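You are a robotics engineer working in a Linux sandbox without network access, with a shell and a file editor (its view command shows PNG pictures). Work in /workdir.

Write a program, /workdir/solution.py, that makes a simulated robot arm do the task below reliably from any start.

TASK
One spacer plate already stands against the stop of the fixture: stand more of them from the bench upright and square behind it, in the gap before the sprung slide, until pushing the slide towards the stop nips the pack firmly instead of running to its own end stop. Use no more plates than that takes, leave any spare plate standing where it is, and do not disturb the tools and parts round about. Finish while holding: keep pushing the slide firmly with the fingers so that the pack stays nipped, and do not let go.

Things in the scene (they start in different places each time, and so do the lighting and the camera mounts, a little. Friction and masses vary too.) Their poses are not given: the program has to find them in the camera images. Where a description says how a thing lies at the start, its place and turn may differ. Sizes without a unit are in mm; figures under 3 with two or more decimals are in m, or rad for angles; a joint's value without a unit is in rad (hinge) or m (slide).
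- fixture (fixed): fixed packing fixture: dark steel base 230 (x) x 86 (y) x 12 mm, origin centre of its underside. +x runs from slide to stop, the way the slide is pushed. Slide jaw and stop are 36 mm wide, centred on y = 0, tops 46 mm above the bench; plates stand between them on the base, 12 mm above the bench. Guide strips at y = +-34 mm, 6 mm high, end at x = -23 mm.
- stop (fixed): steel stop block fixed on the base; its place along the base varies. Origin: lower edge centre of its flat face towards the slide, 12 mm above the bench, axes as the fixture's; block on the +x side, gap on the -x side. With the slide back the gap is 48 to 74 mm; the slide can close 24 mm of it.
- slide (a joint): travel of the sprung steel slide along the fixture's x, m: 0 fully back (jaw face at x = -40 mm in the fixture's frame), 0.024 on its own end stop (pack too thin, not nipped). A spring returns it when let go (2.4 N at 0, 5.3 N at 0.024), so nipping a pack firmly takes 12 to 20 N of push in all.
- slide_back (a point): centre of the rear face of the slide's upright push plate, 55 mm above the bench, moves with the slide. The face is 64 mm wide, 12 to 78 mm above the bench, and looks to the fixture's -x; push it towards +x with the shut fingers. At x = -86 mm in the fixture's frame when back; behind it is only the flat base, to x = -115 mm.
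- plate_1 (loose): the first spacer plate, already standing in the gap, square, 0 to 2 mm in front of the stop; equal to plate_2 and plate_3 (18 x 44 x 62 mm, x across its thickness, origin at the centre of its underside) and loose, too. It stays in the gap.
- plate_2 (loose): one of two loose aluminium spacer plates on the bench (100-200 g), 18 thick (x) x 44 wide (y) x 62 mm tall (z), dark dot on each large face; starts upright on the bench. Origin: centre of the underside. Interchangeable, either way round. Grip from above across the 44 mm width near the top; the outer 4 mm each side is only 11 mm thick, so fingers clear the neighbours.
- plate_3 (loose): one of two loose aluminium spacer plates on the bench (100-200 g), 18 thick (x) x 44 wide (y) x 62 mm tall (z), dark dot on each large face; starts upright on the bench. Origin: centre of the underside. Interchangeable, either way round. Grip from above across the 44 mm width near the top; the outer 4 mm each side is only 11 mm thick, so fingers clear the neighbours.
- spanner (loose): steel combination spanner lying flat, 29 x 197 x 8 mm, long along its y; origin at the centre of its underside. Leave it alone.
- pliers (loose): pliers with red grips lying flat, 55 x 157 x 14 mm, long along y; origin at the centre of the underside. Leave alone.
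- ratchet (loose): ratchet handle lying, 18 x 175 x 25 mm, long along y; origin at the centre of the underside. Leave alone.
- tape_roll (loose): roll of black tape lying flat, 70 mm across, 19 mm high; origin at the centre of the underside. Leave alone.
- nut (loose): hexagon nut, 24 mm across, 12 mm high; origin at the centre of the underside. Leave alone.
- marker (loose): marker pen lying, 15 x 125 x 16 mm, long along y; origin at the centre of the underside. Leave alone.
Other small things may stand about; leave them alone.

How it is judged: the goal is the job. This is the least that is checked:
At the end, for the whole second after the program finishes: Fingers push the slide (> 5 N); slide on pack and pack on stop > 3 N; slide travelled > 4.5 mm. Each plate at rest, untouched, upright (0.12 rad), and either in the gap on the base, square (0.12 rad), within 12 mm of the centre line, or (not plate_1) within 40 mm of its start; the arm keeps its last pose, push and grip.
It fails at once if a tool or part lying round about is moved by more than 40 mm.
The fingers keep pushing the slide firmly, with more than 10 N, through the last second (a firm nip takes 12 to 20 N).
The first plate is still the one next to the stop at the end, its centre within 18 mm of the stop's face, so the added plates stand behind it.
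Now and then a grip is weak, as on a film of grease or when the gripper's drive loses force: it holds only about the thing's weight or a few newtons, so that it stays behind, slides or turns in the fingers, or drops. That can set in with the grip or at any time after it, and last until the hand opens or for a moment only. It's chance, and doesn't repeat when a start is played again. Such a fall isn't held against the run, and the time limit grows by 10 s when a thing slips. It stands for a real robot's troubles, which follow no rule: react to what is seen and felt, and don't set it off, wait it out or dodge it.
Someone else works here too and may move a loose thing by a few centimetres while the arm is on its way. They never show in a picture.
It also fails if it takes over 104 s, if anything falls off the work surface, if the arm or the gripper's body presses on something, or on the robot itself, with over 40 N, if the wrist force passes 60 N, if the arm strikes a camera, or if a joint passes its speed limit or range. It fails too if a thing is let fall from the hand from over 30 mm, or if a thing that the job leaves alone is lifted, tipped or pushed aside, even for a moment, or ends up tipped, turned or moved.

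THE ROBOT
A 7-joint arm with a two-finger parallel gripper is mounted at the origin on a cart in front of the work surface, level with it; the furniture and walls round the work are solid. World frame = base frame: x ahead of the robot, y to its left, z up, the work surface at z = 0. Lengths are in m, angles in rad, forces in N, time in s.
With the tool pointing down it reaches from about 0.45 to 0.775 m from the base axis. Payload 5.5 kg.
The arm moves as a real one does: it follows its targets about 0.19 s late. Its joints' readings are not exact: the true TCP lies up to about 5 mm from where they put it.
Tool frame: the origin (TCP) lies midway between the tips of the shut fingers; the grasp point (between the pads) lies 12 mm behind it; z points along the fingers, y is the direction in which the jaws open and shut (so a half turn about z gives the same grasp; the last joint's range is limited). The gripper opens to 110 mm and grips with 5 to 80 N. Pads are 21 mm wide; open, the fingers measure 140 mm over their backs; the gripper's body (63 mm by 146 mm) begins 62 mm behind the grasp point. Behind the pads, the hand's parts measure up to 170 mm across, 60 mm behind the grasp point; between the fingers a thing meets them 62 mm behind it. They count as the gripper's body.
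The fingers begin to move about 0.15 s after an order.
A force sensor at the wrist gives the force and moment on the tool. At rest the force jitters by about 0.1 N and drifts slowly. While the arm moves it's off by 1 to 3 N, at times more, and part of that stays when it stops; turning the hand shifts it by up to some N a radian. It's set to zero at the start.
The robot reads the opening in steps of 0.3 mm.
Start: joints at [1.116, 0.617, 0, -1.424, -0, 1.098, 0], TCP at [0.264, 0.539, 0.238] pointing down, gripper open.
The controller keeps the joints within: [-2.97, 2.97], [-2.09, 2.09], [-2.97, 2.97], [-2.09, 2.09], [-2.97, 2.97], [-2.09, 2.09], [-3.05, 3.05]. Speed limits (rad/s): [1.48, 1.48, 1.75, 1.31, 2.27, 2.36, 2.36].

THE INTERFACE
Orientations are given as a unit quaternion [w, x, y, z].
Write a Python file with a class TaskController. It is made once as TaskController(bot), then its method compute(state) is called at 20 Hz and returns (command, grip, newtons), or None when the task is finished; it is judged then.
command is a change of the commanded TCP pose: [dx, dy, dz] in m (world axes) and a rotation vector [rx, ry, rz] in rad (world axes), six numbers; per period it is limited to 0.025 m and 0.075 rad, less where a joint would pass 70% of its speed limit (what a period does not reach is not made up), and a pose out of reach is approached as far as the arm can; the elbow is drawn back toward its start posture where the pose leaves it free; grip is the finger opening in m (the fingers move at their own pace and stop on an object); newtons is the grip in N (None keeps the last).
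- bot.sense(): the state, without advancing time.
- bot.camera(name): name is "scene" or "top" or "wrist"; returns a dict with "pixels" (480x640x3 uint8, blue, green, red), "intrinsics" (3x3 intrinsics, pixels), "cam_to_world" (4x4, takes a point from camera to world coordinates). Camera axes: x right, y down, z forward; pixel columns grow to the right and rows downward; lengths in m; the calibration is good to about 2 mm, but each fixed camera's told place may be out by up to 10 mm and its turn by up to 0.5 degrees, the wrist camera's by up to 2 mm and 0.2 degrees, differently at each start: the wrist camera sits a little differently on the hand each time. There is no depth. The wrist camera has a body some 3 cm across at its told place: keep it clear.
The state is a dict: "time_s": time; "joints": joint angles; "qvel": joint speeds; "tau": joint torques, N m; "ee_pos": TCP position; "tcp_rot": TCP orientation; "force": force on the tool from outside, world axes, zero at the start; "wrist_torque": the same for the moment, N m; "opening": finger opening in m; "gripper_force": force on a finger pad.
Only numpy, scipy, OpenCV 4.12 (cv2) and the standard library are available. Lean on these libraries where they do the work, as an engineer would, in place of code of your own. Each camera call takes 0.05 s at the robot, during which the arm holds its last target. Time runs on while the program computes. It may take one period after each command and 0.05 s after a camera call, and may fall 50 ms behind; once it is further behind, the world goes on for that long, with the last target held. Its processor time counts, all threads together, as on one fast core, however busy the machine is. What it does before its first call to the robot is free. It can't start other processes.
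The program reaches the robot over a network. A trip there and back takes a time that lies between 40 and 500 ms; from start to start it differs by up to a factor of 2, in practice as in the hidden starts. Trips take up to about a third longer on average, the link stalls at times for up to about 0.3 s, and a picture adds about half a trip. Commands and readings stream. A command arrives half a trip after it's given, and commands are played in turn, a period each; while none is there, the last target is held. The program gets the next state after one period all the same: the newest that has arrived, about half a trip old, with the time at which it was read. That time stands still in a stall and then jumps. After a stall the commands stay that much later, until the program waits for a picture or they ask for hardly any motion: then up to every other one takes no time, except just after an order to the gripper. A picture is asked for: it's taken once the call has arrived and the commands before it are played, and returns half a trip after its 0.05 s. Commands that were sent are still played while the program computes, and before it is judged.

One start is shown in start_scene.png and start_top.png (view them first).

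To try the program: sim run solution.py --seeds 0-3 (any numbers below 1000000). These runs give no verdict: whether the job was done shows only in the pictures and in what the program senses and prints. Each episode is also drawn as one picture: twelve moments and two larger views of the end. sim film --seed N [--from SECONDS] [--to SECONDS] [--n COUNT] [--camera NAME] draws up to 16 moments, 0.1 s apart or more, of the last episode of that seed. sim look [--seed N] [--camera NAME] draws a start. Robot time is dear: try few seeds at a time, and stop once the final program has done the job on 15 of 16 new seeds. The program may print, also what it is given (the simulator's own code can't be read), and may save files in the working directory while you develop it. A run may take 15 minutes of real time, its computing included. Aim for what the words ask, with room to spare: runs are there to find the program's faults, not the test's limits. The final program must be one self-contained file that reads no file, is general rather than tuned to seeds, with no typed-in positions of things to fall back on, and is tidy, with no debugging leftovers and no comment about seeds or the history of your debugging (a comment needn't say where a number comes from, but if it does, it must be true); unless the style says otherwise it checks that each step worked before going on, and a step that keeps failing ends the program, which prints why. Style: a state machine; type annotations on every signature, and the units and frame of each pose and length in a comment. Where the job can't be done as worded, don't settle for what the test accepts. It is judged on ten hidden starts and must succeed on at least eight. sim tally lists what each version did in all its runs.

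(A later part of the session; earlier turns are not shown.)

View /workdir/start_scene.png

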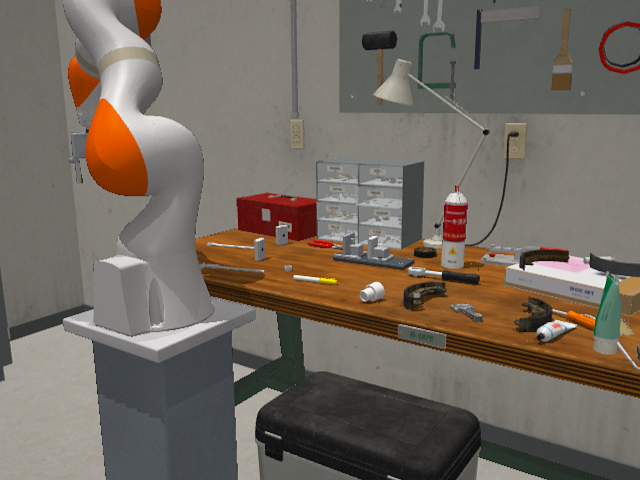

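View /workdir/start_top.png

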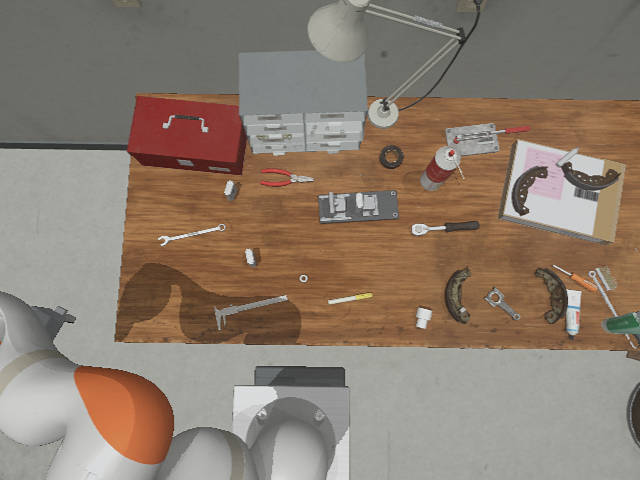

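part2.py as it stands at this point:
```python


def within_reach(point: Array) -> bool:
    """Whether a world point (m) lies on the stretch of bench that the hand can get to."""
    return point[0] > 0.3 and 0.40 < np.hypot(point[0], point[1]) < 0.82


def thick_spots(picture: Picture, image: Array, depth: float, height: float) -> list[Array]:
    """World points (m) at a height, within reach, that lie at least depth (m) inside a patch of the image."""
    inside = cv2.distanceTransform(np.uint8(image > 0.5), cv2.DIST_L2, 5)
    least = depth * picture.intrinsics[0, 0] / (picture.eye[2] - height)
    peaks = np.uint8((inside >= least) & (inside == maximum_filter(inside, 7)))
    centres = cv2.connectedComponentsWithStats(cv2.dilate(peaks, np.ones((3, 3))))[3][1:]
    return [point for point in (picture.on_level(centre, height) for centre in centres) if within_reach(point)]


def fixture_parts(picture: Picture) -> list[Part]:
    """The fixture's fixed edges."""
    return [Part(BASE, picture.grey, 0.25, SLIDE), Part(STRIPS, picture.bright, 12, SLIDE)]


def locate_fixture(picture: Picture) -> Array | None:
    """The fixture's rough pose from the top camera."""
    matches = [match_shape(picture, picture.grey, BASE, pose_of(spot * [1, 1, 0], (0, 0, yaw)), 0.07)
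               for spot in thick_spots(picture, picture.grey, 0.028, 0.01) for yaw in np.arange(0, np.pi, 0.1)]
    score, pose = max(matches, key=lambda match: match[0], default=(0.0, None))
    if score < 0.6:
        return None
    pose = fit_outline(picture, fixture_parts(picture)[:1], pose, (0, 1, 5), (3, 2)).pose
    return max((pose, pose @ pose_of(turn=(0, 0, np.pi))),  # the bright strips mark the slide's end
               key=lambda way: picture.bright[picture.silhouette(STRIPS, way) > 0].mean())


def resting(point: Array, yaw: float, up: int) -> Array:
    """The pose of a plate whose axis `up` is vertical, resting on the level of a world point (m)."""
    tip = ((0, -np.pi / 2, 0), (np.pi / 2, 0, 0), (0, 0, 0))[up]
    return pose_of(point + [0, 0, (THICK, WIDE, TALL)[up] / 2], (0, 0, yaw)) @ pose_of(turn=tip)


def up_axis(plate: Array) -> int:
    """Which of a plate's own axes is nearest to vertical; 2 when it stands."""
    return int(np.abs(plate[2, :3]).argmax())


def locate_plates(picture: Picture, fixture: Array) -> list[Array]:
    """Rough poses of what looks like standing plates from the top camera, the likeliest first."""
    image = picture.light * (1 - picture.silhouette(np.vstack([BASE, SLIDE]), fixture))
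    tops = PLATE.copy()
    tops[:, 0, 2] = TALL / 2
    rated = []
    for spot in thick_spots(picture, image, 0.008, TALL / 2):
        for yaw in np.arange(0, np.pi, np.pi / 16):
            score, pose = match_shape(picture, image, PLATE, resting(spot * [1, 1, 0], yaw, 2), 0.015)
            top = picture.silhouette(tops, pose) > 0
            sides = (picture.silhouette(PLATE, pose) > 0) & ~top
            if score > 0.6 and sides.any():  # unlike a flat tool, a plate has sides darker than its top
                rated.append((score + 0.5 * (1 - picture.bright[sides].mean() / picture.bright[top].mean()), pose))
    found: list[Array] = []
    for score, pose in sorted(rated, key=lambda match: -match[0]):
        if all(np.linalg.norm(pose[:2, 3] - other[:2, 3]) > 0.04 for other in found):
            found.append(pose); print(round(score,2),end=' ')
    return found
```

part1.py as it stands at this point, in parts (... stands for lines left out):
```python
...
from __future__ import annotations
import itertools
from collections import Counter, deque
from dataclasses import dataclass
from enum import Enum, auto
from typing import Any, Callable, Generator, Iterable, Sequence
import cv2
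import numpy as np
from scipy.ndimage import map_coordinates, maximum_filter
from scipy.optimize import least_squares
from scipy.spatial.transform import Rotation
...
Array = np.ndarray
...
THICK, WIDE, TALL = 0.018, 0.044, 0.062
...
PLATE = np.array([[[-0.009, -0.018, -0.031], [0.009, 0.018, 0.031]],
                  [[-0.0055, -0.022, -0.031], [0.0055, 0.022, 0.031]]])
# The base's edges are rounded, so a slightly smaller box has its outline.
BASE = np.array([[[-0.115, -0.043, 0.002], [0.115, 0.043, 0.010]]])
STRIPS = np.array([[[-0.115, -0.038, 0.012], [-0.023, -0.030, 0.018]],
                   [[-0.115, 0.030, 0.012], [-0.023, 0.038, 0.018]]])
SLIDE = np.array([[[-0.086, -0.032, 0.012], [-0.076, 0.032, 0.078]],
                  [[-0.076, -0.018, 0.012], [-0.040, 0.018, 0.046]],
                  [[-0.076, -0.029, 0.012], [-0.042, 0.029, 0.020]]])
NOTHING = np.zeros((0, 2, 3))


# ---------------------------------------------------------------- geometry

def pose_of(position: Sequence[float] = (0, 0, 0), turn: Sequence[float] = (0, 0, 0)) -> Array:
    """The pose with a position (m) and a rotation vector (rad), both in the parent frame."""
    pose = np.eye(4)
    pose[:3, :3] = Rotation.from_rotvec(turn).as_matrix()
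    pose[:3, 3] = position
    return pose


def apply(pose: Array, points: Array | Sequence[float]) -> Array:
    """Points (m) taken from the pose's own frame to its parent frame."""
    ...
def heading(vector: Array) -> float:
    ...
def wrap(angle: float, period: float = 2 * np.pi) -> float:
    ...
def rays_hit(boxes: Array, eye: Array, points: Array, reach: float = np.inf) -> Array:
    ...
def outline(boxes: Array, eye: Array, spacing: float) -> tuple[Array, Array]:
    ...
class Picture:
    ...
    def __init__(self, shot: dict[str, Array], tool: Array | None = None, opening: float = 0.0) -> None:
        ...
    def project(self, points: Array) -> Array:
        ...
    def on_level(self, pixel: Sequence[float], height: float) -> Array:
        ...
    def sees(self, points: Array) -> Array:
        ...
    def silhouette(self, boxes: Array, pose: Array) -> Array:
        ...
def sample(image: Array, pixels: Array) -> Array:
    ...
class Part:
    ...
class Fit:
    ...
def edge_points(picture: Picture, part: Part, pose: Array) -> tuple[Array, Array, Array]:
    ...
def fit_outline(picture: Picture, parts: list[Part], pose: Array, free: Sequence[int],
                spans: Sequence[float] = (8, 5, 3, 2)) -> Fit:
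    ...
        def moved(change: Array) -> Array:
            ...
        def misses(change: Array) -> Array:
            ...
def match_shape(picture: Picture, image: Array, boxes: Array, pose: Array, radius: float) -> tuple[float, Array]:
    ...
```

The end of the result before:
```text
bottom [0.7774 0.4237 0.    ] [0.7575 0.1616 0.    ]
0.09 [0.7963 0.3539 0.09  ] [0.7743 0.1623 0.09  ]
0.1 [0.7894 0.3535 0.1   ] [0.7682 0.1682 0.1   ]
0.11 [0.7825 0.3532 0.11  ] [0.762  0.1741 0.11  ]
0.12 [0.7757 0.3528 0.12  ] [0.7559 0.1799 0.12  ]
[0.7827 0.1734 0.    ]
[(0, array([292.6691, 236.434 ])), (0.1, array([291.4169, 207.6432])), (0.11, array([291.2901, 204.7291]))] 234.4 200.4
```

```bash
cd /workdir; python3 - <<'E'
s=open('part2.py').read()
s=s.replace("; print(round(score,2),end=' ')","").replace("for score, pose in sorted(rated","for _, pose in sorted(rated")
s+='''

def plate_part(picture: Picture) -> list[Part]:
    """A plate's edges."""
    return [Part(PLATE, picture.bright, 12, NOTHING)]


def shows_dot(picture: Picture, plate: Array) -> bool:
    """Whether the large face turned to the camera has its dark dot (true if it is seen too nearly edge-on)."""
    eye = apply(np.linalg.inv(plate), picture.eye)
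    if abs(eye[0]) - THICK / 2 < 0.25 * np.linalg.norm(eye):
        return True
    face = np.sign(eye[0]) * THICK / 2
    points = apply(plate, [[face, y, z] for y, z in ((0, 0), (0, 0.003), (0, -0.003), (0.012, 0), (-0.012, 0))])
    values = sample(picture.bright, picture.project(points))
    return bool(values[:3].min() < 0.7 * values[3:].min())


def best_plate(picture: Picture, guesses: Iterable[Array], free: Sequence[int], least: float) -> Array | None:
    """The best fitting plate pose from some guesses, if at least the share `least` of its outline shows."""
    fits = [fit_outline(picture, plate_part(picture), guess, free) for guess in guesses]
    fits = [fit for fit in fits if fit.support > least and shows_dot(picture, fit.pose)]
    return max(fits, key=lambda fit: fit.support).pose if fits else None


def find_plate(picture: Picture, near: Array, radius: float, stances: Iterable[int]) -> Array | None:
    """The pose of a plate resting within about radius (m) of a world point on the bench."""
    matches = [match_shape(picture, picture.light, PLATE, resting(near, yaw, up), radius)
               for up in stances for yaw in np.arange(0, np.pi, np.pi / 12)]
    matches = [match_shape(picture, picture.light, PLATE, pose, 0.01) for _, pose in matches]
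    fits = []
    for _, pose in sorted(matches, key=lambda match: -match[0])[:5]:
        up = up_axis(pose)
        fit = fit_outline(picture, plate_part(picture), pose, (0, 1, 2, 3 + up))
        if fit.support > 0.7 and abs(fit.pose[2, 3] - pose[2, 3]) < 0.015 and shows_dot(picture, fit.pose):
            fits.append(fit)
    return max(fits, key=lambda fit: fit.support).pose if fits else None


def find_fixture(picture: Picture, rough: Array) -> Array | None:
    """The fixture's pose from the wrist camera, given its rough pose."""
    _, pose = max((match_shape(picture, picture.grey, BASE, rough @ pose_of(turn=(0, 0, yaw)), 0.03)
                   for yaw in (-0.06, -0.03, 0, 0.03, 0.06)), key=lambda match: match[0])
    fit = fit_outline(picture, fixture_parts(picture), pose, (0, 1, 2, 5))
    return fit.pose if fit.support > 0.6 else None


def find_rear_plate(picture: Picture, fixture: Array) -> Array | None:
    """The pose, in the fixture's frame, of the plate in the gap that is nearest to the slide."""
    light = cv2.dilate(picture.bright, np.ones((15, 15)))
    grid = np.stack(np.meshgrid(np.arange(JAW_BACK - 0.004, 0.024, 0.0007), np.arange(-0.035, 0.035, 0.001),
                                [PACK_CENTRE], indexing="ij"), axis=-1)[:, :, 0]
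    dark = sample(picture.bright / light, picture.project(apply(fixture, grid))) < 0.35
    spots = cv2.connectedComponentsWithStats(np.uint8(dark))[3][1:]  # where a dot may be: grid column, row
    guesses = [fixture @ pose_of(grid[round(row), round(column)] + [THICK / 2, 0, 0], (0, 0, yaw))
               for column, row in spots for yaw in (-0.2, 0, 0.2)]
    plate = best_plate(picture, guesses, (0, 1, 5), 0.45)
    return None if plate is None else np.linalg.inv(fixture) @ plate


def slide_travel(picture: Picture, fixture: Array) -> float:
    """How far the slide has travelled (m), from the lower edge of its push plate beside the fingers."""
    travels = np.arange(-0.004, FULL_TRAVEL + 0.005, 0.0002)
    across = np.r_[-0.028:-0.0195:0.001, 0.020:0.0285:0.001]
    edge = np.stack(np.meshgrid(PUSH_FACE + travels, across, [BASE_TOP], indexing="ij"), axis=-1)[:, :, 0]
    before, after = (sample(picture.bright, picture.project(apply(fixture, edge + [shift, 0, 0])))
                     for shift in (-0.0007, 0.0007))
    return float(travels[np.median(np.log((after + 5) / (before + 5)), axis=1).argmax()])


class BenchMap:
    """What lies where on the bench, from the top camera."""

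    def __init__(self, picture: Picture, pixels: Array, plates: list[Array]) -> None:
        self.picture = picture
        self.error = np.zeros(3)  # the top camera's idea of a place less the wrist camera's, m, world axes
        metres = picture.eye[2] / picture.intrinsics[0, 0]  # per pixel
        hsv = cv2.cvtColor(cv2.GaussianBlur(pixels, (0, 0), 0.8), cv2.COLOR_BGR2HSV)
        things = np.uint8(cv2.inRange(hsv, (6, 70, 15), (22, 255, 255)) == 0)
        bulky = cv2.morphologyEx(things, cv2.MORPH_OPEN, np.ones((round(0.11 / metres),) * 2))
        for plate in plates:
            things[cv2.dilate(picture.silhouette(PLATE, plate), np.ones((5, 5))) > 0] = 0
        self.to_thing, self.to_bulky = (cv2.distanceTransform(1 - mask, cv2.DIST_L2, 5) * metres
                                        for mask in (things, bulky))

    def room(self, points: Array, bulky: bool = False) -> Array:
        """How far (m) from below world points it is to the nearest thing, or the nearest bulky one."""
        pixels = self.picture.project((points + self.error) * [1, 1, 0])
        return sample(self.to_bulky if bulky else self.to_thing, pixels.reshape(-1, 2)).reshape(pixels.shape[:-1])

    def cramped(self, plate: Array) -> bool:
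        """Whether the hand's body hangs over something bulky when it grips a standing plate."""
        corners = apply(plate, list(itertools.product((-0.032, 0.032), (-0.073, 0.073), (0,))))
        return bool(self.room(corners, bulky=True).min() < 0.015)

    def route(self, start: Array, entries: Array, fixture: Array, standing: list[Array]) -> tuple[Array, bool]:
        """A way for a carried plate to one of the entries, over bare bench where it can.

        All are world points (m).  Returns the bend and the entry, and whether the way passes beside,
        not over, the slide and the standing plates.
        """
        grid = np.mgrid[-0.3:0.301:0.025, -0.3:0.301:0.025, 0:1].reshape(3, -1).T + (start + entries.mean(axis=0)) / 2
        ways = np.array([[start, bend, entry] for entry in entries for bend in grid]) * [1, 1, 0]
        share = np.linspace(0, 1, 25)[:, None]
        points = ways[:, :2, None] * (1 - share) + ways[:, 1:, None] * share
        radius = np.linalg.norm(points, axis=-1)
        local = apply(np.linalg.inv(fixture), points)
        beside = np.maximum(np.abs(local[..., :2] - [-0.01, 0]) - [0.076, 0.032], 0)
        clearance = np.linalg.norm(beside, axis=-1)  # from the slide, the pack and the stop
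        for plate in standing:
            clearance = np.minimum(clearance, np.linalg.norm(points[..., :2] - plate[:2, 3], axis=-1) - 0.03)
        blocked = clearance < 0.034
        cost = (1 + 300 * blocked + 60 * np.clip(0.06 - clearance, 0, None)
                + 200 * np.clip(0.04 - self.room(points), 0, None)
                + 600 * np.clip(0.11 - self.room(points, bulky=True), 0, None)
                + 600 * np.clip(np.abs(radius - 0.6) - 0.15, 0, None))
        lengths = np.linalg.norm(np.diff(ways, axis=1), axis=-1)
        best = ((cost.mean(axis=2) * lengths).sum(axis=1) + 0.05 * cost[:, 1, -1]).argmin()
        return ways[best, 1:], not blocked[best].any()
'''
open('part2.py','w').write(s)
s=open('part1.py').read()
s=s.replace("NOTHING = np.zeros((0, 2, 3))\n","""NOTHING = np.zeros((0, 2, 3))

# Places in the fixture's frame, m.
BASE_TOP = 0.012  # z
PACK_CENTRE = BASE_TOP + TALL / 2  # z of the centre of a plate in the gap
JAW_BACK = -0.040  # x of the jaw's face with the slide back
PUSH_FACE = -0.086  # x of the push plate's rear face with the slide back
FULL_TRAVEL = 0.024  # of the slide, along x
""")
open('part1.py','w').write(s)
E
cat > part3.py <<'E'


# ---------------------------------------------------------------- motion

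PERIOD = 0.05
FAST, CARRY, SLOW, CREEP = 0.30, 0.12, 0.06, 0.005  # m/s
TURN_RATE = 0.9  # rad/s
OPEN = 0.074  # finger opening round a plate, m
GRIP_FORCE = 30.0
BUMP_FORCE = 12.0  # more than this on the hand in a free move means it has met something

Steps = Generator[Array, None, Any]  # yields one command per period


class Trouble(Exception):
    """A step has not worked."""


class Dropped(Trouble):
    """The plate has left the fingers."""


def hand_at(position: Array, yaw: float, tilt: float = 0.0) -> Array:
    """A hand pose: TCP x, y, z (m, world), heading of the tool's x axis and lean of the fingers towards it (rad).

    The heading is wound so that passing straight between two hand poses keeps the last joint in range.
    """
    middle = heading(position) + np.pi
    return np.r_[position, middle + wrap(yaw - middle), tilt]


def tool_pose(hand: Array) -> Array:
    """The TCP's pose for a hand pose."""
    return pose_of(hand[:3], Rotation.from_euler("ZXY", [hand[3], np.pi, hand[4]]).as_rotvec())


def raised(hand: Array, height: float) -> Array:
    """A hand pose with the TCP's height (m, world) changed."""
    return np.r_[hand[:2], height, hand[3:]]


class Arm:
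    """Moves the hand and reads its senses."""

    def __init__(self, bot: Any) -> None:
        self.bot = bot
        self.state: dict[str, Any] = {}
        self.forces: deque[Array] = deque(maxlen=4)
        self.update(bot.sense())
        self.target = self.hand  # the commanded hand pose
        self.opening = float(self.state["opening"])  # commanded, m
        self.holding = False
        self.last_held = self.tool  # TCP pose when the plate was last felt in the fingers

    def update(self, state: dict[str, Any]) -> None:
        """Take in a new reading."""
        self.state = state
        self.forces.append(np.asarray(state["force"]))

    @property
    def tool(self) -> Array:
        """The measured TCP pose."""
        return pose_of(self.state["ee_pos"], Rotation.from_quat(np.roll(self.state["tcp_rot"], -1)).as_rotvec())

    @property
    def hand(self) -> Array:
        """The measured hand pose."""
        tool = self.tool
        return hand_at(tool[:3, 3], heading(tool[:3, 1]) + np.pi / 2, np.arctan2(tool[2, 0], -tool[2, 2]))

    @property
    def force(self) -> Array:
        """The smoothed force on the hand, N, world axes."""
        return np.mean(self.forces, axis=0)

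    def look(self) -> Picture:
        """A wrist picture; the arm should be at rest."""
        shot = self.bot.camera("wrist")
        self.update(self.bot.sense())
        return Picture(shot, self.tool, self.state["opening"])

    def step(self, hand: Array) -> Steps:
        """Command a hand pose for one period, and watch the grip."""
        old, new = tool_pose(self.target), tool_pose(hand)
        self.target = hand
        yield np.r_[new[:3, 3] - old[:3, 3], Rotation.from_matrix(new[:3, :3] @ old[:3, :3].T).as_rotvec()]
        if self.holding:
            if self.state["opening"] < WIDE - 0.005:
                self.holding = False
                raise Dropped("the plate slipped out of the fingers")
            self.last_held = self.tool

    def wait(self, seconds: float) -> Steps:
        """Hold the target."""
        for _ in range(round(seconds / PERIOD)):
            yield from self.step(self.target)

    def glide(self, *hands: Array, speed: float = FAST, guard: float = BUMP_FORCE) -> Steps:
        """Command a smooth way through hand poses at speed (m/s), giving up if the force changes by guard (N)."""
        way = np.array([self.target, *hands])
        legs = np.diff(way, axis=0)
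        times = np.r_[0, np.cumsum(np.maximum(np.linalg.norm(legs[:, :3], axis=1) / speed,
                                              np.linalg.norm(legs[:, 3:], axis=1) / TURN_RATE))]
        window = np.hanning(10 if times[-1] > 0.2 else 5)[1:-1]
        ticks = np.arange(2 - len(window), times[-1] / PERIOD + len(window)) * PERIOD
        path = np.column_stack([np.convolve(np.interp(ticks, times, column), window / window.sum(), "valid")
                                for column in way.T])
        before = self.force
        for hand in path:
            yield from self.step(hand)
            if np.linalg.norm(self.state["force"] - before) > guard:
                raise Trouble("the hand met something on its way")

    def settle(self) -> Steps:
        """Wait until the arm is at its target, making up for commands that it could not follow."""
        for _ in range(3):
            before, still, since = self.force, 0, self.state["time_s"]
            while still < 12:
                yield from self.wait(PERIOD)
                miss = self.target - self.hand
                speed = np.abs(self.state["qvel"]).max()
                if np.linalg.norm(miss[:3]) < 0.0004 and np.abs(miss[3:]).max() < 0.004 and speed < 0.03:
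                    return
                if np.linalg.norm(self.force - before) > BUMP_FORCE:
                    raise Trouble("the hand met something on its way")
                still += self.state["time_s"] > since + 0.6 and speed < 0.02
                if self.state["time_s"] > since + 3:
                    break
            if np.linalg.norm(self.force) > BUMP_FORCE / 2:
                raise Trouble("the hand is held back")
            goal, self.target = self.target, self.hand
            yield from self.glide(goal, speed=SLOW)
        raise Trouble("the arm cannot reach a pose")

    def go(self, *hands: Array, speed: float = FAST) -> Steps:
        """Move through hand poses and come to rest."""
        yield from self.glide(*hands, speed=speed)
        yield from self.settle()

    def fingers(self, opening: float) -> Steps:
        """Order an opening (m) and wait until the fingers have got there or press on something."""
        closing = opening < self.opening
        self.opening, self.holding = opening, False
        recent: deque[float] = deque(maxlen=4)
        for _ in range(round(2.5 / PERIOD)):
            yield from self.wait(PERIOD)
            recent.append(self.state["opening"])
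            pressing = closing and self.state["gripper_force"] > 0.6 * GRIP_FORCE
            if abs(recent[-1] - opening) < 0.003 or (pressing and np.ptp(recent) < 0.0005):
                return

    def touch_down(self, most: float) -> Steps:
        """Creep down by up to `most` (m) until the held plate rests; returns whether it does."""
        free = self.force[2]
        for _ in range(round(most / CREEP / PERIOD)):
            yield from self.step(self.target - [0, 0, CREEP * PERIOD, 0, 0])
            if self.state["force"][2] - free > 3.0:
                yield from self.glide(raised(self.target, self.hand[2]), guard=np.inf)
                return True
        return False


# ---------------------------------------------------------------- the job

TRAVEL_HEIGHT = 0.125  # TCP above the bench with the hand empty, m
CARRY_HEIGHT = 0.054  # a carried plate's underside above the bench, m: it clears the jaw and the tools
DEEP_GRIP, SHALLOW_GRIP = 0.026, 0.013  # fingertips below a plate's top, m
ENTRY_OFFSET = 0.080  # from the fixture's centre line to where a plate lines up with the gap, m
SPACING = 0.003  # left between a plate and the one before it, m
FINGER_HALF_WIDTH = 0.0105  # along the tool's x axis, m
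NIP_FORCE = 16.0
MOST_TRIES = 4


class State(Enum):
    SURVEY = auto()
    INSPECT = auto()
    SIGHT = auto()
    GRASP = auto()
    CARRY = auto()
    INSERT = auto()
    RECOVER = auto()
    NIP = auto()
    DONE = auto()


class TaskController:
    """The state machine: each state is a generator of commands that returns the next state."""

    def __init__(self, bot: Any) -> None:
        self.arm = Arm(bot)
        self.bench: BenchMap
        self.fixture = np.eye(4)  # pose
        self.spares: list[Array] = []  # poses of the plates still standing where they started
        self.plate: Array | None = None  # last known resting pose of the plate being moved
        self.in_hand = np.eye(4)  # pose of the held plate, tool frame
        self.pack: list[Array] = []  # poses of the plates in the gap from the stop on, fixture's frame
        self.steps = self.run()

    def compute(self, state: dict[str, Any]) -> tuple[Array, float, float] | None:
        """One period: the change of the TCP pose (m and rad, world axes), the opening (m) and the grip (N)."""
        self.arm.update(state)
        command = next(self.steps, None)
        return None if command is None else (command, self.arm.opening, GRIP_FORCE)

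    def run(self) -> Steps:
        """Pass from state to state until the job is done or one of them keeps failing."""
        handlers: dict[State, Callable[[], Steps]] = {
            State.SURVEY: self.survey, State.INSPECT: self.inspect, State.SIGHT: self.sight,
            State.GRASP: self.grasp, State.CARRY: self.carry, State.INSERT: self.insert,
            State.RECOVER: self.recover, State.NIP: self.nip}
        state, failures = State.SURVEY, Counter[State]()
        while state is not State.DONE:
            try:
                state = yield from handlers[state]()
            except Trouble as trouble:
                failures[state] += 1
                print(f"{self.arm.state['time_s']:.1f} s, {state.name}: {trouble}")
                if failures[state] >= MOST_TRIES:
                    print(f"Giving up: {state.name} keeps failing.")
                    return
                state = State.SURVEY if state is State.SURVEY else State.RECOVER

    def over_fixture(self, x: float, y: float, z: float) -> Array:
        """The hand pose square to the fixture, camera towards the slide, at a point (m) of the fixture's frame."""
        return hand_at(apply(self.fixture, [x, y, z]), heading(self.fixture[:3, 0]))

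    def over_plate(self, plate: Array, height: float, back: float = 0.0) -> Array:
        """The hand pose with the jaws across a standing plate, height above its centre and back from it (m)."""
        square = heading(self.fixture[:3, 0])
        yaw = square + wrap(heading(plate[:3, 0]) - square, np.pi)
        return hand_at(plate[:3, 3] + [-back * np.cos(yaw), -back * np.sin(yaw), height], yaw)

    def spare_travel(self) -> float:
        """How far (m) the slide would have to go to nip the present pack."""
        first_face = self.pack[0][0, 3] - THICK / 2 + 0.001  # once it is pushed up to the stop
        return first_face - (len(self.pack) - 1) * THICK - JAW_BACK

    def survey(self) -> Steps:
        """Find the fixture and the plates roughly, from above."""
        yield from self.arm.wait(PERIOD)
        shot = self.arm.bot.camera("top")
        picture = Picture(shot)
        fixture = locate_fixture(picture)
        if fixture is None:
            raise Trouble("the fixture is not to be seen")
        plates = locate_plates(picture, fixture)[:2]
        self.fixture, self.bench = fixture, BenchMap(picture, shot["pixels"], plates)
        self.spares = sorted(plates, key=lambda plate: (self.bench.cramped(plate),
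                                                        np.linalg.norm(plate[:2, 3] - fixture[:2, 3])))
        self.arm.opening = 0.11
        return State.INSPECT

    def inspect(self) -> Steps:
        """Measure the fixture and the pack, and decide whether it takes another plate."""
        arm = self.arm
        arm.opening = 0.11
        yield from arm.go(self.over_fixture(-0.004, 0, 0.14))
        picture = arm.look()
        fixture = find_fixture(picture, self.fixture)
        if fixture is None:
            raise Trouble("the fixture does not show in the wrist picture")
        if not self.pack:
            self.bench.error = self.fixture[:3, 3] - fixture[:3, 3]
            self.spares = [pose_of(-self.bench.error) @ plate for plate in self.spares]
        self.fixture = fixture
        rear = find_rear_plate(picture, fixture)
        if rear is None:
            raise Trouble("no upright plate shows in the gap")
        if not self.pack:
            self.pack = [rear]
        elif rear[0, 3] < self.pack[-1][0, 3] - THICK / 2:
            self.pack.append(rear)
            self.plate = None
        elif self.plate is not None:
            raise Trouble("the plate is not in the gap")
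        if self.spare_travel() < FULL_TRAVEL - 0.001:
            return State.NIP
        if not self.spares:
            raise Trouble("the pack is too thin and no plate is left")
        self.plate = self.spares.pop(0)
        return State.SIGHT

    def sight(self) -> Steps:
        """Look at the plate from above."""
        arm = self.arm
        hover = raised(self.over_plate(self.plate, 0), TRAVEL_HEIGHT)
        yield from arm.go(hover)
        plate = find_plate(arm.look(), self.plate[:3, 3] - [0, 0, TALL / 2], 0.06, (2,))
        if plate is None:
            raise Trouble("the plate is not where it was")
        self.plate = plate
        return State.GRASP

    def grasp(self) -> Steps:
        """Come down round the plate, check its place from there, and grip it."""
        arm = self.arm
        arm.opening = OPEN
        height = TALL / 2 - (SHALLOW_GRIP if self.bench.cramped(self.plate) else DEEP_GRIP)
        yield from arm.go(self.over_plate(self.plate, TALL / 2 + 0.02), speed=CARRY)
        plate = best_plate(arm.look(), [self.plate], (0, 1, 2, 5), 0.6)
        if plate is None:
            raise Trouble("the plate has moved")
        self.plate = plate
        yield from arm.go(self.over_plate(plate, TALL / 2 + 0.012), self.over_plate(plate, height), speed=SLOW)
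        yield from arm.fingers(0.0)
        if abs(arm.state["opening"] - WIDE) > 0.003:
            raise Trouble("the fingers have not closed on the plate's width")
        arm.holding = True
        self.in_hand = pose_of([0, 0, height], (np.pi, 0, 0))
        return State.CARRY

    def check_hold(self) -> float:
        """Measure the plate's pose in the fingers; returns how far (m) its lower edge has moved since last time."""
        picture = self.arm.look()
        guesses = [picture.tool @ self.in_hand @ pose_of([0, 0, -sag]) for sag in (0, 0.012)]
        plate = best_plate(picture, guesses, (0, 1, 2, 4), 0.5)
        if plate is None:
            raise Trouble("the plate does not show in the fingers")
        before, self.in_hand = self.in_hand, np.linalg.inv(picture.tool) @ plate
        foot = [0, 0, -TALL / 2]
        return float(np.linalg.norm(apply(self.in_hand, foot) - apply(before, foot)))

    def holding_at(self, foot: Array, yaw: float) -> Array:
        """The hand pose that has the middle of the held plate's underside at a world point (m)."""
        offset = apply(tool_pose(np.r_[0, 0, 0, yaw, 0]) @ self.in_hand, [0, 0, -TALL / 2])
        return hand_at(foot - offset, yaw)

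    def slot(self) -> float:
        """Where the next plate's centre goes: x in the fixture's frame, m."""
        room = self.pack[-1][0, 3] - THICK / 2 - JAW_BACK - THICK
        return self.pack[-1][0, 3] - THICK - (room / 2 if room < THICK + 0.002 else SPACING)

    def carry(self) -> Steps:
        """Lift the plate and take it low over the bench to the side of the gap."""
        arm = self.arm
        yaw = heading(self.fixture[:3, 0])
        entries = apply(self.fixture, [[self.slot(), side * ENTRY_OFFSET, 0] for side in (-1, 1)])
        way, clear = self.bench.route(arm.target[:3], entries, self.fixture, self.spares)
        level = self.fixture[2, 3] + (CARRY_HEIGHT if clear else 0.095)
        bend, entry = (self.holding_at(point + [0, 0, level], yaw) for point in way)
        yield from arm.go(raised(arm.target, entry[2]), speed=SLOW)
        self.check_hold()
        bend[3] = (arm.target[3] + entry[3]) / 2
        yield from arm.go(bend, entry, speed=CARRY)
        self.check_hold()
        return State.INSERT

    def insert(self) -> Steps:
        """Move the plate in over the gap, stand it on the base and let go."""
        arm = self.arm
        yaw = heading(self.fixture[:3, 0])
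        down = self.holding_at(apply(self.fixture, [self.slot(), 0, BASE_TOP + 0.003]), yaw)
        yield from arm.go(raised(down, arm.target[2]), speed=CARRY)
        yield from arm.go(down, speed=SLOW)
        if not (yield from arm.touch_down(0.01)):
            raise Trouble("the plate does not reach the base")
        yield from arm.fingers(0.062)
        yield from arm.glide(raised(arm.target, 0.1), speed=CARRY)
        return State.INSPECT

    def recover(self) -> Steps:
        yield from self.arm.wait(1)
        self.arm.look()
        return State.DONE

    def nip(self) -> Steps:
        arm = self.arm
        arm.opening = 0.0
        x = PUSH_FACE - FINGER_HALF_WIDTH - 0.008
        yield from arm.go(self.over_fixture(x, 0, 0.11))
        yield from arm.go(self.over_fixture(x, 0, 0.05), speed=CARRY)
        yield from arm.wait(0.3)
        print('travel', slide_travel(arm.look(), self.fixture))
        zero = arm.force
        axis = self.fixture[:3, 0]
        while (zero - arm.state['force']) @ axis < 8:
            yield from arm.step(arm.target + np.r_[axis, 0, 0] * 0.004 * PERIOD)
        yield from arm.wait(2)
        print('travel', slide_travel(arm.look(), self.fixture), self.spare_travel(), (zero - arm.force) @ axis)
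        return State.DONE
E
cat > dbg.py <<'E'

# ---- development wrapper
import pickle, hashlib, time
np.set_printoptions(precision=4,suppress=True,linewidth=170)
_TC=TaskController
class _Bot:
    def __init__(s,b): s.b=b; s.shots=[]
    def sense(s): return s.b.sense()
    def camera(s,n):
        c=s.b.camera(n); d=dict(c); d['state']=s.b.sense(); d['name']=n; s.shots.append(d); return c
class TaskController(_TC):
    def __init__(s,bot):
        s.b=_Bot(bot); s.log=[]; s.cur=''
        for st in State:
            n=st.name.lower()
            if hasattr(s,n): setattr(s,n,s._w(n,getattr(s,n)))
        super().__init__(s.b)
    def _w(s,n,f):
        def g():
            s.cur=n; r=yield from f()
            x=''
            if n=='inspect': x=f"fix {s.fixture[:3,3]} {heading(s.fixture[:3,0]):.3f} pack {[(np.round(p[:2,3]*1e3,1).tolist(),round(heading(p[:3,0]),3)) for p in s.pack]} travel {s.spare_travel()*1e3:.1f} slot {s.slot()*1e3:.1f}"
            if n in('sight','grasp','recover','search') and s.plate is not None: x=f"{s.plate[:3,3]} up {up_axis(s.plate)} {heading(s.plate[:3,1]):.2f}"
            print(f"{s.arm.state['time_s']:.1f} {n}->{r.name} {x}"); return r
        return g
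    def check_hold(s):
        r=super().check_hold(); print('   hold',len(s.b.shots)-1,r,s.in_hand[:3,3]*1e3,round(s.in_hand[0,2],3)); return r
    def compute(s,st):
        try: r=super().compute(st)
        except Exception:
            import traceback; print(traceback.format_exc()); r=None
        s.log.append((dict(st),s.arm.target.copy(),s.cur,s.arm.opening))
        if r is None:
            h=hashlib.md5(s.b.shots[0]['cam_to_world'].tobytes()).hexdigest()[:6]; print('saved',h)
            pickle.dump((s.log,s.b.shots,s.fixture),open(f'd/run_{h}.pkl','wb'))
        return r
E
cat > plot.py <<'E'
import pickle,sys,numpy as np,cv2
l,s,F=pickle.load(open(f'd/run_{sys.argv[1]}.pkl','rb'))
I=[]
for i,c in enumerate(s):
    im=cv2.resize(c['pixels'],(480,360)); cv2.putText(im,f"{i} {c['state']['time_s']:.1f}",(5,25),0,.8,(0,255,0),2); I.append(im)
while len(I)%4: I.append(I[0]*0)
cv2.imwrite('m.png',np.vstack([np.hstack(I[k:k+4]) for k in range(0,len(I),4)]))
E
cat > trace.py <<'E'
import pickle,sys,numpy as np
np.set_printoptions(precision=2,suppress=True,linewidth=170,floatmode='fixed')
l,s,F=pickle.load(open(f'd/run_{sys.argv[1]}.pkl','rb')); a,b,k=map(float,sys.argv[2:5]); Fi=np.linalg.inv(F)
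for st,t,c,o in [x for x in l if a<=x[0]['time_s']<=b][::int(k)]:
    print(f"{st['time_s']:.2f} {c}",(Fi[:3,:3]@t[:3]+Fi[:3,3])*1e3,(Fi[:3,:3]@st['ee_pos']+Fi[:3,3])*1e3,Fi[:3,:3]@st['force'],f"{o*1e3:.0f} {st['opening']*1e3:.1f} {st['gripper_force']:.1f}")
E
mv trace.py tr.py; cat part1.py part2.py part3.py > solution.py; cat solution.py dbg.py > dev.py; sim run dev.py --seeds 0
```

```text
seed 0: stopped at 32.31 s: the force at the wrist passed 60 N (32.31 s, 0.99 s of it while the program computed)
  peaks (forces smoothed over 0.04 s; joint_speed as a share of its limit): {'wrist_N': 64.56, 'joint_speed': 0.43}
  printed:
    0.0 survey->INSPECT 
    4.6 inspect->SIGHT fix [ 0.6489 -0.0454  0.0017] -1.472 pack [([21.0, 3.1], 0.031)] travel 53.0 slot -0.0
    7.4 sight->GRASP [0.5578 0.2933 0.03  ] up 2 3.00
    11.7 grasp->CARRY [0.5577 0.2936 0.0306] up 2 3.00
       hold 4 0.0012599269913039298 [-0.4048 -0.7797  4.0178] -0.01
       hold 5 0.00013326017220545593 [-0.4989 -0.7822  3.9052] -0.01
    18.6 carry->INSERT 
    24.8 insert->INSPECT 
    26.4 inspect->SIGHT fix [ 0.6488 -0.0455  0.0019] -1.471 pack [([21.0, 3.1], 0.031), ([0.5, -0.3], 0.02)] travel 35.0 slot -24.2
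    29.2 sight->GRASP [0.6883 0.2065 0.0304] up 2 -3.05
seed 0 drawn, picture: /workdir/pics/film_15_0.png
1 run
```

View /workdir/pics/film_15_0.png

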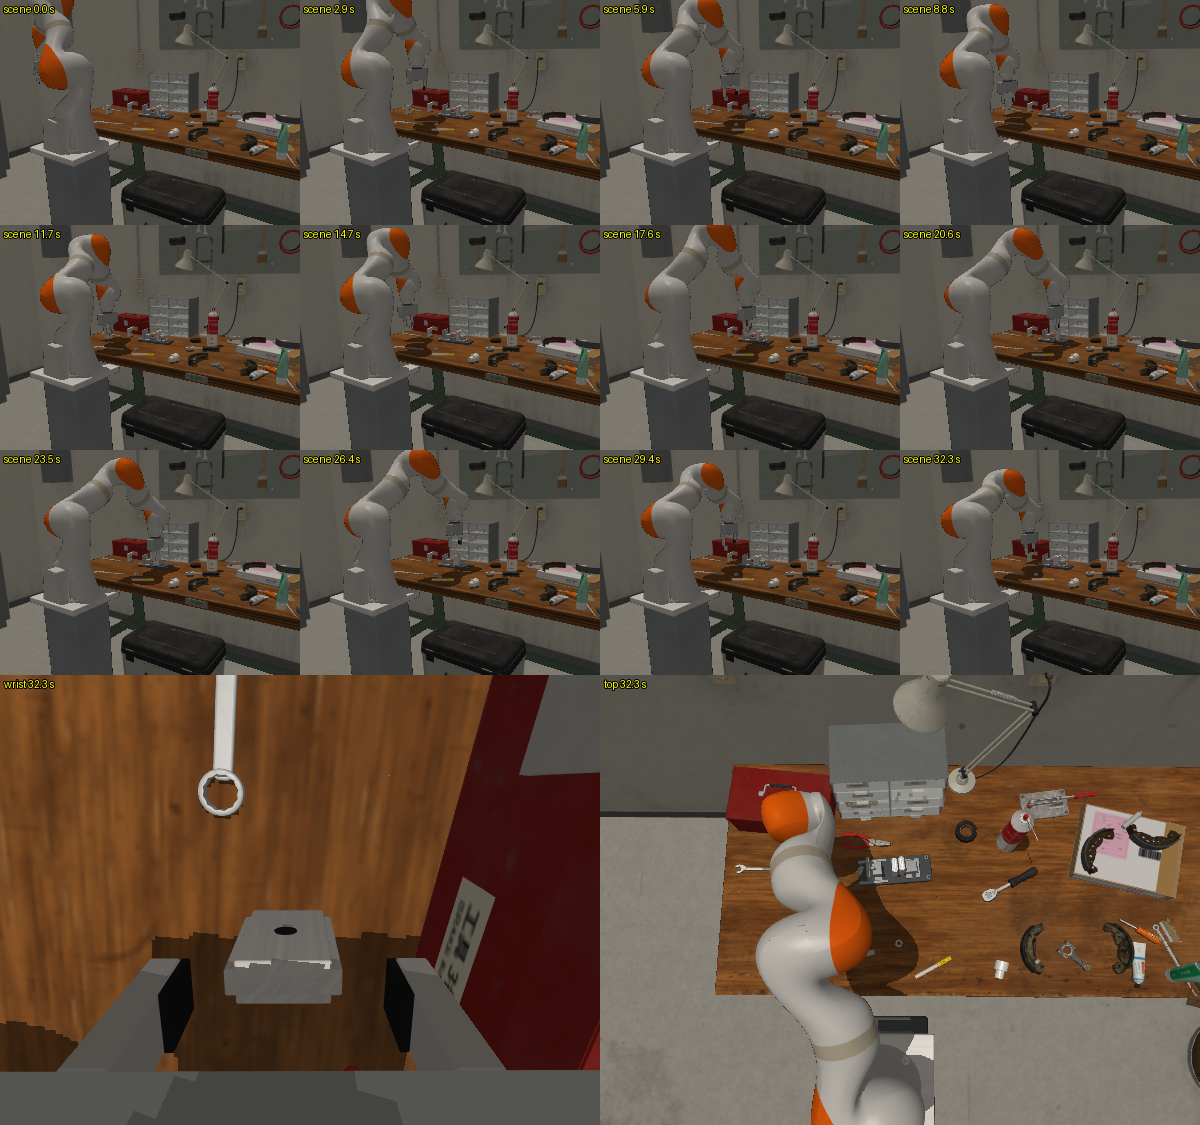

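```bash
cd /workdir; python3 - <<'E'
s=open('dbg.py').read()
s=s.replace("        if r is None:\n            h=","        if r is None or (np.linalg.norm(st['force'])>25 and not hasattr(s,'dumped')):\n            s.dumped=1; h=")
open('dbg.py','w').write(s)
E
cat solution.py dbg.py > dev.py; sim run dev.py --seeds 6
```

```text
seed 6: stopped at 22.84 s: the force at the wrist passed 60 N (22.84 s, 0.47 s of it while the program computed)
  peaks (forces smoothed over 0.04 s; joint_speed as a share of its limit): {'wrist_N': 61.37, 'joint_speed': 0.46}
  printed:
    0.0 survey->INSPECT 
    4.8 inspect->SIGHT fix [ 0.4632 -0.18    0.0004] -1.639 pack [([24.6, -2.3], 0.003)] travel 56.6 slot 3.6
    7.4 sight->GRASP [0.5067 0.1161 0.0301] up 2 -2.97
    11.5 grasp->CARRY [0.5066 0.1162 0.0303] up 2 -2.97
       hold 4 0.0015886317145209017 [-0.4305 -0.8455  3.6689] -0.008
       hold 5 0.00019858131862390255 [-0.4556 -0.821   3.8598] -0.01
    18.3 carry->INSERT 
    saved 4fd04a
seed 6 drawn, picture: /workdir/pics/film_16_6.png
1 run
```

```bash
cd /workdir; python3 tr.py 4fd04a 20.5 23 1; python3 tr.py 4fd04a 9 14 2; python3 plot.py 4fd04a
```

View /workdir/m.png

```text
20.52 insert [ 3.72 -0.82 61.50] [ 3.71 -0.88 88.98] [-0.01 -0.71 -0.30] 0 43.7 30.0
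20.57 insert [ 3.72 -0.82 58.55] [ 3.70 -0.84 88.63] [ 0.21 -0.28  0.24] 0 43.7 30.0
20.60 insert [ 3.72 -0.82 55.80] [ 3.69 -0.82 88.12] [ 0.25 -0.68  0.00] 0 43.7 30.0
20.66 insert [ 3.72 -0.82 53.46] [ 3.67 -0.79 86.68] [-0.24 -0.48 -0.68] 0 43.7 30.0
20.72 insert [ 3.72 -0.82 51.71] [ 3.73 -0.81 84.52] [-0.10 -0.69 -0.26] 0 43.7 30.0
20.77 insert [ 3.72 -0.82 50.61] [ 3.70 -0.80 82.23] [ 0.07 -0.64  0.03] 0 43.7 30.0
20.81 insert [ 3.72 -0.82 50.07] [ 3.71 -0.81 80.10] [-0.14 -0.78 -0.78] 0 43.7 30.0
20.86 insert [ 3.72 -0.82 49.89] [ 3.73 -0.85 77.34] [ 0.06 -1.01 -0.35] 0 43.7 30.0
20.91 insert [ 3.72 -0.82 49.86] [ 3.69 -0.81 74.53] [-0.06 -0.94 -0.72] 0 43.7 30.0
20.97 insert [ 3.72 -0.82 49.86] [ 3.73 -0.83 71.13] [-0.57 -1.08 -0.42] 0 43.7 30.0
20.99 insert [ 3.72 -0.82 49.86] [ 3.73 -0.82 69.64] [-0.16 -1.10 -0.60] 0 43.7 30.0
21.04 insert [ 3.72 -0.82 49.86] [ 3.71 -0.83 66.71] [ 0.82 -0.67 -1.08] 0 43.7 30.0
21.11 insert [ 3.72 -0.82 49.86] [ 3.72 -0.84 62.77] [ 0.59 -0.28 -0.54] 0 43.7 30.0
21.18 insert [ 3.72 -0.82 49.86] [ 3.70 -0.85 59.05] [ 0.11 -0.80 -1.55] 0 43.7 30.0
21.19 insert [ 3.72 -0.82 49.86] [ 3.70 -0.85 58.18] [ 0.12 -0.73 -1.55] 0 43.7 30.0
21.24 insert [ 3.72 -0.82 49.86] [ 3.70 -0.87 55.80] [-0.64 -0.42 -1.45] 0 43.7 30.0
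21.32 insert [ 3.72 -0.82 49.86] [ 3.68 -0.85 52.86] [-0.13 -0.21 -1.49] 0 43.7 30.0
21.36 insert [ 3.72 -0.82 49.86] [ 3.68 -0.93 52.01] [-0.19 -0.36 -1.06] 0 43.7 30.0
21.42 insert [ 3.72 -0.82 49.86] [ 3.67 -0.89 51.04] [-0.12 -0.58 -0.97] 0 43.7 30.0
21.47 insert [ 3.72 -0.82 49.86] [ 3.67 -0.87 50.55] [-0.13 -0.53 -0.91] 0 43.7 30.0
21.52 insert [ 3.72 -0.82 49.61] [ 3.70 -0.90 50.23] [-0.17 -0.66 -0.82] 0 43.7 30.0
21.54 insert [ 3.72 -0.82 49.36] [ 3.68 -0.89 50.13] [-0.09 -0.80 -0.78] 0 43.7 30.0
21.58 insert [ 3.72 -0.82 49.11] [ 3.68 -0.89 50.02] [-0.02 -0.69 -0.86] 0 43.7 30.0
21.67 insert [ 3.72 -0.82 48.86] [ 3.71 -0.87 49.90] [-0.21 -0.61 -0.77] 0 43.7 30.0
21.71 insert [ 3.72 -0.82 48.61] [ 3.71 -0.88 49.88] [-0.18 -0.56 -0.67] 0 43.7 30.0
21.76 insert [ 3.72 -0.82 48.36] [ 3.70 -0.87 49.84] [-0.11 -0.56 -0.65] 0 43.7 30.0
21.81 insert [ 3.72 -0.82 48.11] [ 3.70 -0.87 49.84] [-0.07 -0.59 -0.70] 0 43.7 30.0
21.85 insert [ 3.72 -0.82 47.86] [ 3.69 -0.89 49.83] [-0.16 -0.52 -0.68] 0 43.7 30.0
21.92 insert [ 3.72 -0.82 47.61] [ 3.71 -0.86 49.75] [-0.30 -0.58 -0.51] 0 43.7 30.0
21.98 insert [ 3.72 -0.82 47.36] [ 3.68 -0.86 49.58] [-0.29 -0.59 -0.77] 0 43.7 30.0
22.02 insert [ 3.72 -0.82 47.11] [ 3.69 -0.88 49.42] [-0.17 -0.59 -0.73] 0 43.7 30.0
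22.05 insert [ 3.72 -0.82 46.86] [ 3.70 -0.86 49.34] [-0.18 -0.60 -0.86] 0 43.7 30.0
22.12 insert [ 3.72 -0.82 46.61] [ 3.69 -0.85 49.05] [-0.14 -0.91 -0.81] 0 43.7 30.0
22.17 insert [ 3.72 -0.82 46.36] [ 3.69 -0.83 48.87] [-0.22 -0.76 -0.74] 0 43.7 30.0
22.22 insert [ 3.72 -0.82 46.11] [ 3.71 -0.88 48.62] [-0.31 -0.71 -0.62] 0 43.7 30.0
22.27 insert [ 3.72 -0.82 45.86] [ 3.68 -0.84 48.37] [-0.07 -0.74 -0.65] 0 43.7 30.0
22.31 insert [ 3.72 -0.82 45.61] [ 3.72 -0.85 48.20] [-0.31 -0.97 -0.82] 0 43.7 30.0
22.35 insert [ 3.72 -0.82 45.36] [ 3.69 -0.87 47.96] [-0.18 -0.99 -0.73] 0 43.7 30.0
22.40 insert [ 3.72 -0.82 45.11] [ 3.70 -0.85 47.73] [-0.21 -0.86 -1.00] 0 43.7 30.0
22.48 insert [ 3.72 -0.82 44.86] [ 3.69 -0.86 47.34] [-0.25 -0.66 -0.96] 0 43.7 30.0
22.52 insert [ 3.72 -0.82 44.61] [ 3.69 -0.84 47.15] [-0.27 -0.78 -0.98] 0 43.7 30.0
22.57 insert [ 3.72 -0.82 44.36] [ 3.67 -0.88 46.87] [-0.12 -0.92 -1.03] 0 43.7 30.0
22.62 insert [ 3.72 -0.82 44.95] [ 3.69 -0.84 46.72] [-1.38 -4.37 16.84] 0 43.7 30.0
22.66 insert [ 3.72 -0.82 46.13] [ 3.69 -0.82 46.68] [-1.85 -6.21 24.39] 0 43.7 30.0
9.29 grasp [-298.30   23.18   80.18] [-298.27   23.15   80.59] [ 0.01 -0.75  0.19] 74 73.9 0.0
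9.39 grasp [-298.34   23.14   77.83] [-298.34   23.17   80.63] [ 0.06 -0.71  0.15] 74 73.9 0.0
9.49 grasp [-298.39   23.08   73.04] [-298.29   23.20   80.61] [ 0.01 -0.73  0.14] 74 73.9 0.0
9.58 grasp [-298.42   23.04   67.11] [-298.33   23.16   80.58] [ 0.03 -0.66  0.24] 74 73.9 0.0
9.69 grasp [-298.43   23.04   61.11] [-298.31   23.15   80.34] [ 0.08 -0.77  0.30] 74 73.9 0.0
9.79 grasp [-298.43   23.04   55.11] [-298.37   23.19   79.23] [ 0.07 -0.63  0.83] 74 73.9 0.0
9.90 grasp [-298.43   23.04   49.11] [-298.37   23.19   76.15] [-0.62 -0.89  0.65] 74 73.9 0.0
9.99 grasp [-298.43   23.04   43.17] [-298.44   23.15   72.03] [-0.28 -1.03  0.05] 74 73.9 0.0
10.08 grasp [-298.43   23.04   38.19] [-298.43   23.10   67.07] [-0.35 -1.05  1.33] 74 73.9 0.0
10.20 grasp [-298.43   23.04   35.52] [-298.43   23.09   60.32] [ 0.34 -0.52  0.21] 74 73.9 0.0
10.29 grasp [-298.43   23.04   34.90] [-298.46   23.07   54.86] [ 0.27 -0.79  0.18] 74 73.9 0.0
10.40 grasp [-298.43   23.04   34.88] [-298.47   23.06   48.42] [ 0.08 -1.42 -0.14] 74 73.9 0.0
10.44 grasp [-298.43   23.04   34.88] [-298.46   23.05   46.00] [-0.23 -0.81 -0.65] 74 73.9 0.0
10.48 grasp [-298.43   23.04   34.88] [-298.44   23.05   43.73] [-0.78 -0.63 -0.09] 74 73.9 0.0
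10.70 grasp [-298.43   23.04   34.88] [-298.44   22.97   36.37] [ 0.34 -0.85 -0.03] 74 73.9 0.0
10.78 grasp [-298.43   23.04   34.88] [-298.47   22.99   35.49] [ 0.14 -1.09  0.01] 74 73.9 0.0
10.90 grasp [-298.43   23.04   34.88] [-298.47   23.01   35.03] [ 0.19 -0.99  0.29] 0 73.9 0.0
10.99 grasp [-298.43   23.04   34.88] [-298.43   23.02   34.91] [ 0.03 -1.13  0.18] 0 73.9 0.0
11.09 grasp [-298.43   23.04   34.88] [-298.44   23.05   34.89] [ 0.02 -1.12  0.13] 0 73.9 0.0
11.19 grasp [-298.43   23.04   34.88] [-298.47   23.04   34.89] [ 0.15 -1.12  0.12] 0 73.9 0.0
11.29 grasp [-298.43   23.04   34.88] [-298.44   23.04   34.89] [ 0.14 -1.04  0.26] 0 59.9 0.0
11.38 grasp [-298.43   23.04   34.88] [-298.45   23.05   34.88] [ 0.23 -1.20  0.66] 0 43.7 30.0
11.48 grasp [-298.43   23.04   34.88] [-298.48   23.01   34.88] [ 0.28 -1.18  0.62] 0 43.7 30.0
11.59 carry [-298.43   23.04   35.31] [-298.43   23.03   34.87] [ 0.28 -1.24  0.69] 0 43.7 30.0
11.67 carry [-298.43   23.04   37.66] [-298.44   23.03   34.88] [ 0.27 -1.15  0.71] 0 43.7 30.0
11.78 carry [-298.43   23.04   42.45] [-298.44   23.03   34.88] [ 0.26 -1.20  0.78] 0 43.7 30.0
11.88 carry [-298.43   23.04   48.38] [-298.42   23.02   34.88] [ 0.22 -1.27  0.62] 0 43.7 30.0
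11.98 carry [-298.43   23.04   54.38] [-298.46   22.99   34.98] [ 0.21 -1.14 -0.84] 0 43.7 30.0
12.06 carry [-298.43   23.04   60.38] [-298.43   22.97   35.53] [ 0.26 -1.28 -1.04] 0 43.7 30.0
12.15 carry [-298.43   23.04   66.38] [-298.41   22.93   37.42] [ 0.01 -0.89 -1.42] 0 43.7 30.0
12.22 carry [-298.43   23.04   72.38] [-298.44   22.93   40.18] [-0.03 -0.85 -1.14] 0 43.7 30.0
12.38 carry [-298.43   23.04   78.38] [-298.43   22.98   48.35] [ 0.24 -0.60 -0.77] 0 43.7 30.0
12.47 carry [-298.43   23.04   84.08] [-298.46   23.04   53.65] [-0.13 -0.78 -0.47] 0 43.7 30.0
12.56 carry [-298.43   23.04   88.15] [-298.48   23.11   57.39] [ 0.03 -0.58 -0.63] 0 43.7 30.0
12.64 carry [-298.43   23.04   89.79] [-298.44   22.98   60.37] [ 0.68 -0.59 -1.33] 0 43.7 30.0
12.78 carry [-298.43   23.04   90.00] [-298.44   22.97   67.45] [ 0.20 -1.05 -0.68] 0 43.7 30.0
12.89 carry [-298.43   23.04   90.00] [-298.42   23.01   73.66] [-0.29 -1.18 -0.92] 0 43.7 30.0
12.99 carry [-298.43   23.04   90.00] [-298.45   23.01   79.42] [ 0.17 -1.02 -0.99] 0 43.7 30.0
13.09 carry [-298.43   23.04   90.00] [-298.48   23.07   84.37] [ 0.22 -0.42 -0.70] 0 43.7 30.0
13.20 carry [-298.43   23.04   90.00] [-298.47   23.07   87.79] [-0.33 -0.63 -0.84] 0 43.7 30.0
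13.30 carry [-298.43   23.04   90.00] [-298.46   23.05   89.21] [ 0.37 -0.69 -0.97] 0 43.7 30.0
13.38 carry [-298.28   23.10   90.00] [-298.46   23.03   89.65] [ 0.19 -0.68 -1.01] 0 43.7 30.0
13.89 carry [-296.03   23.97   90.00] [-298.44   23.01   89.97] [ 0.22 -0.58 -1.05] 0 43.7 30.0
```

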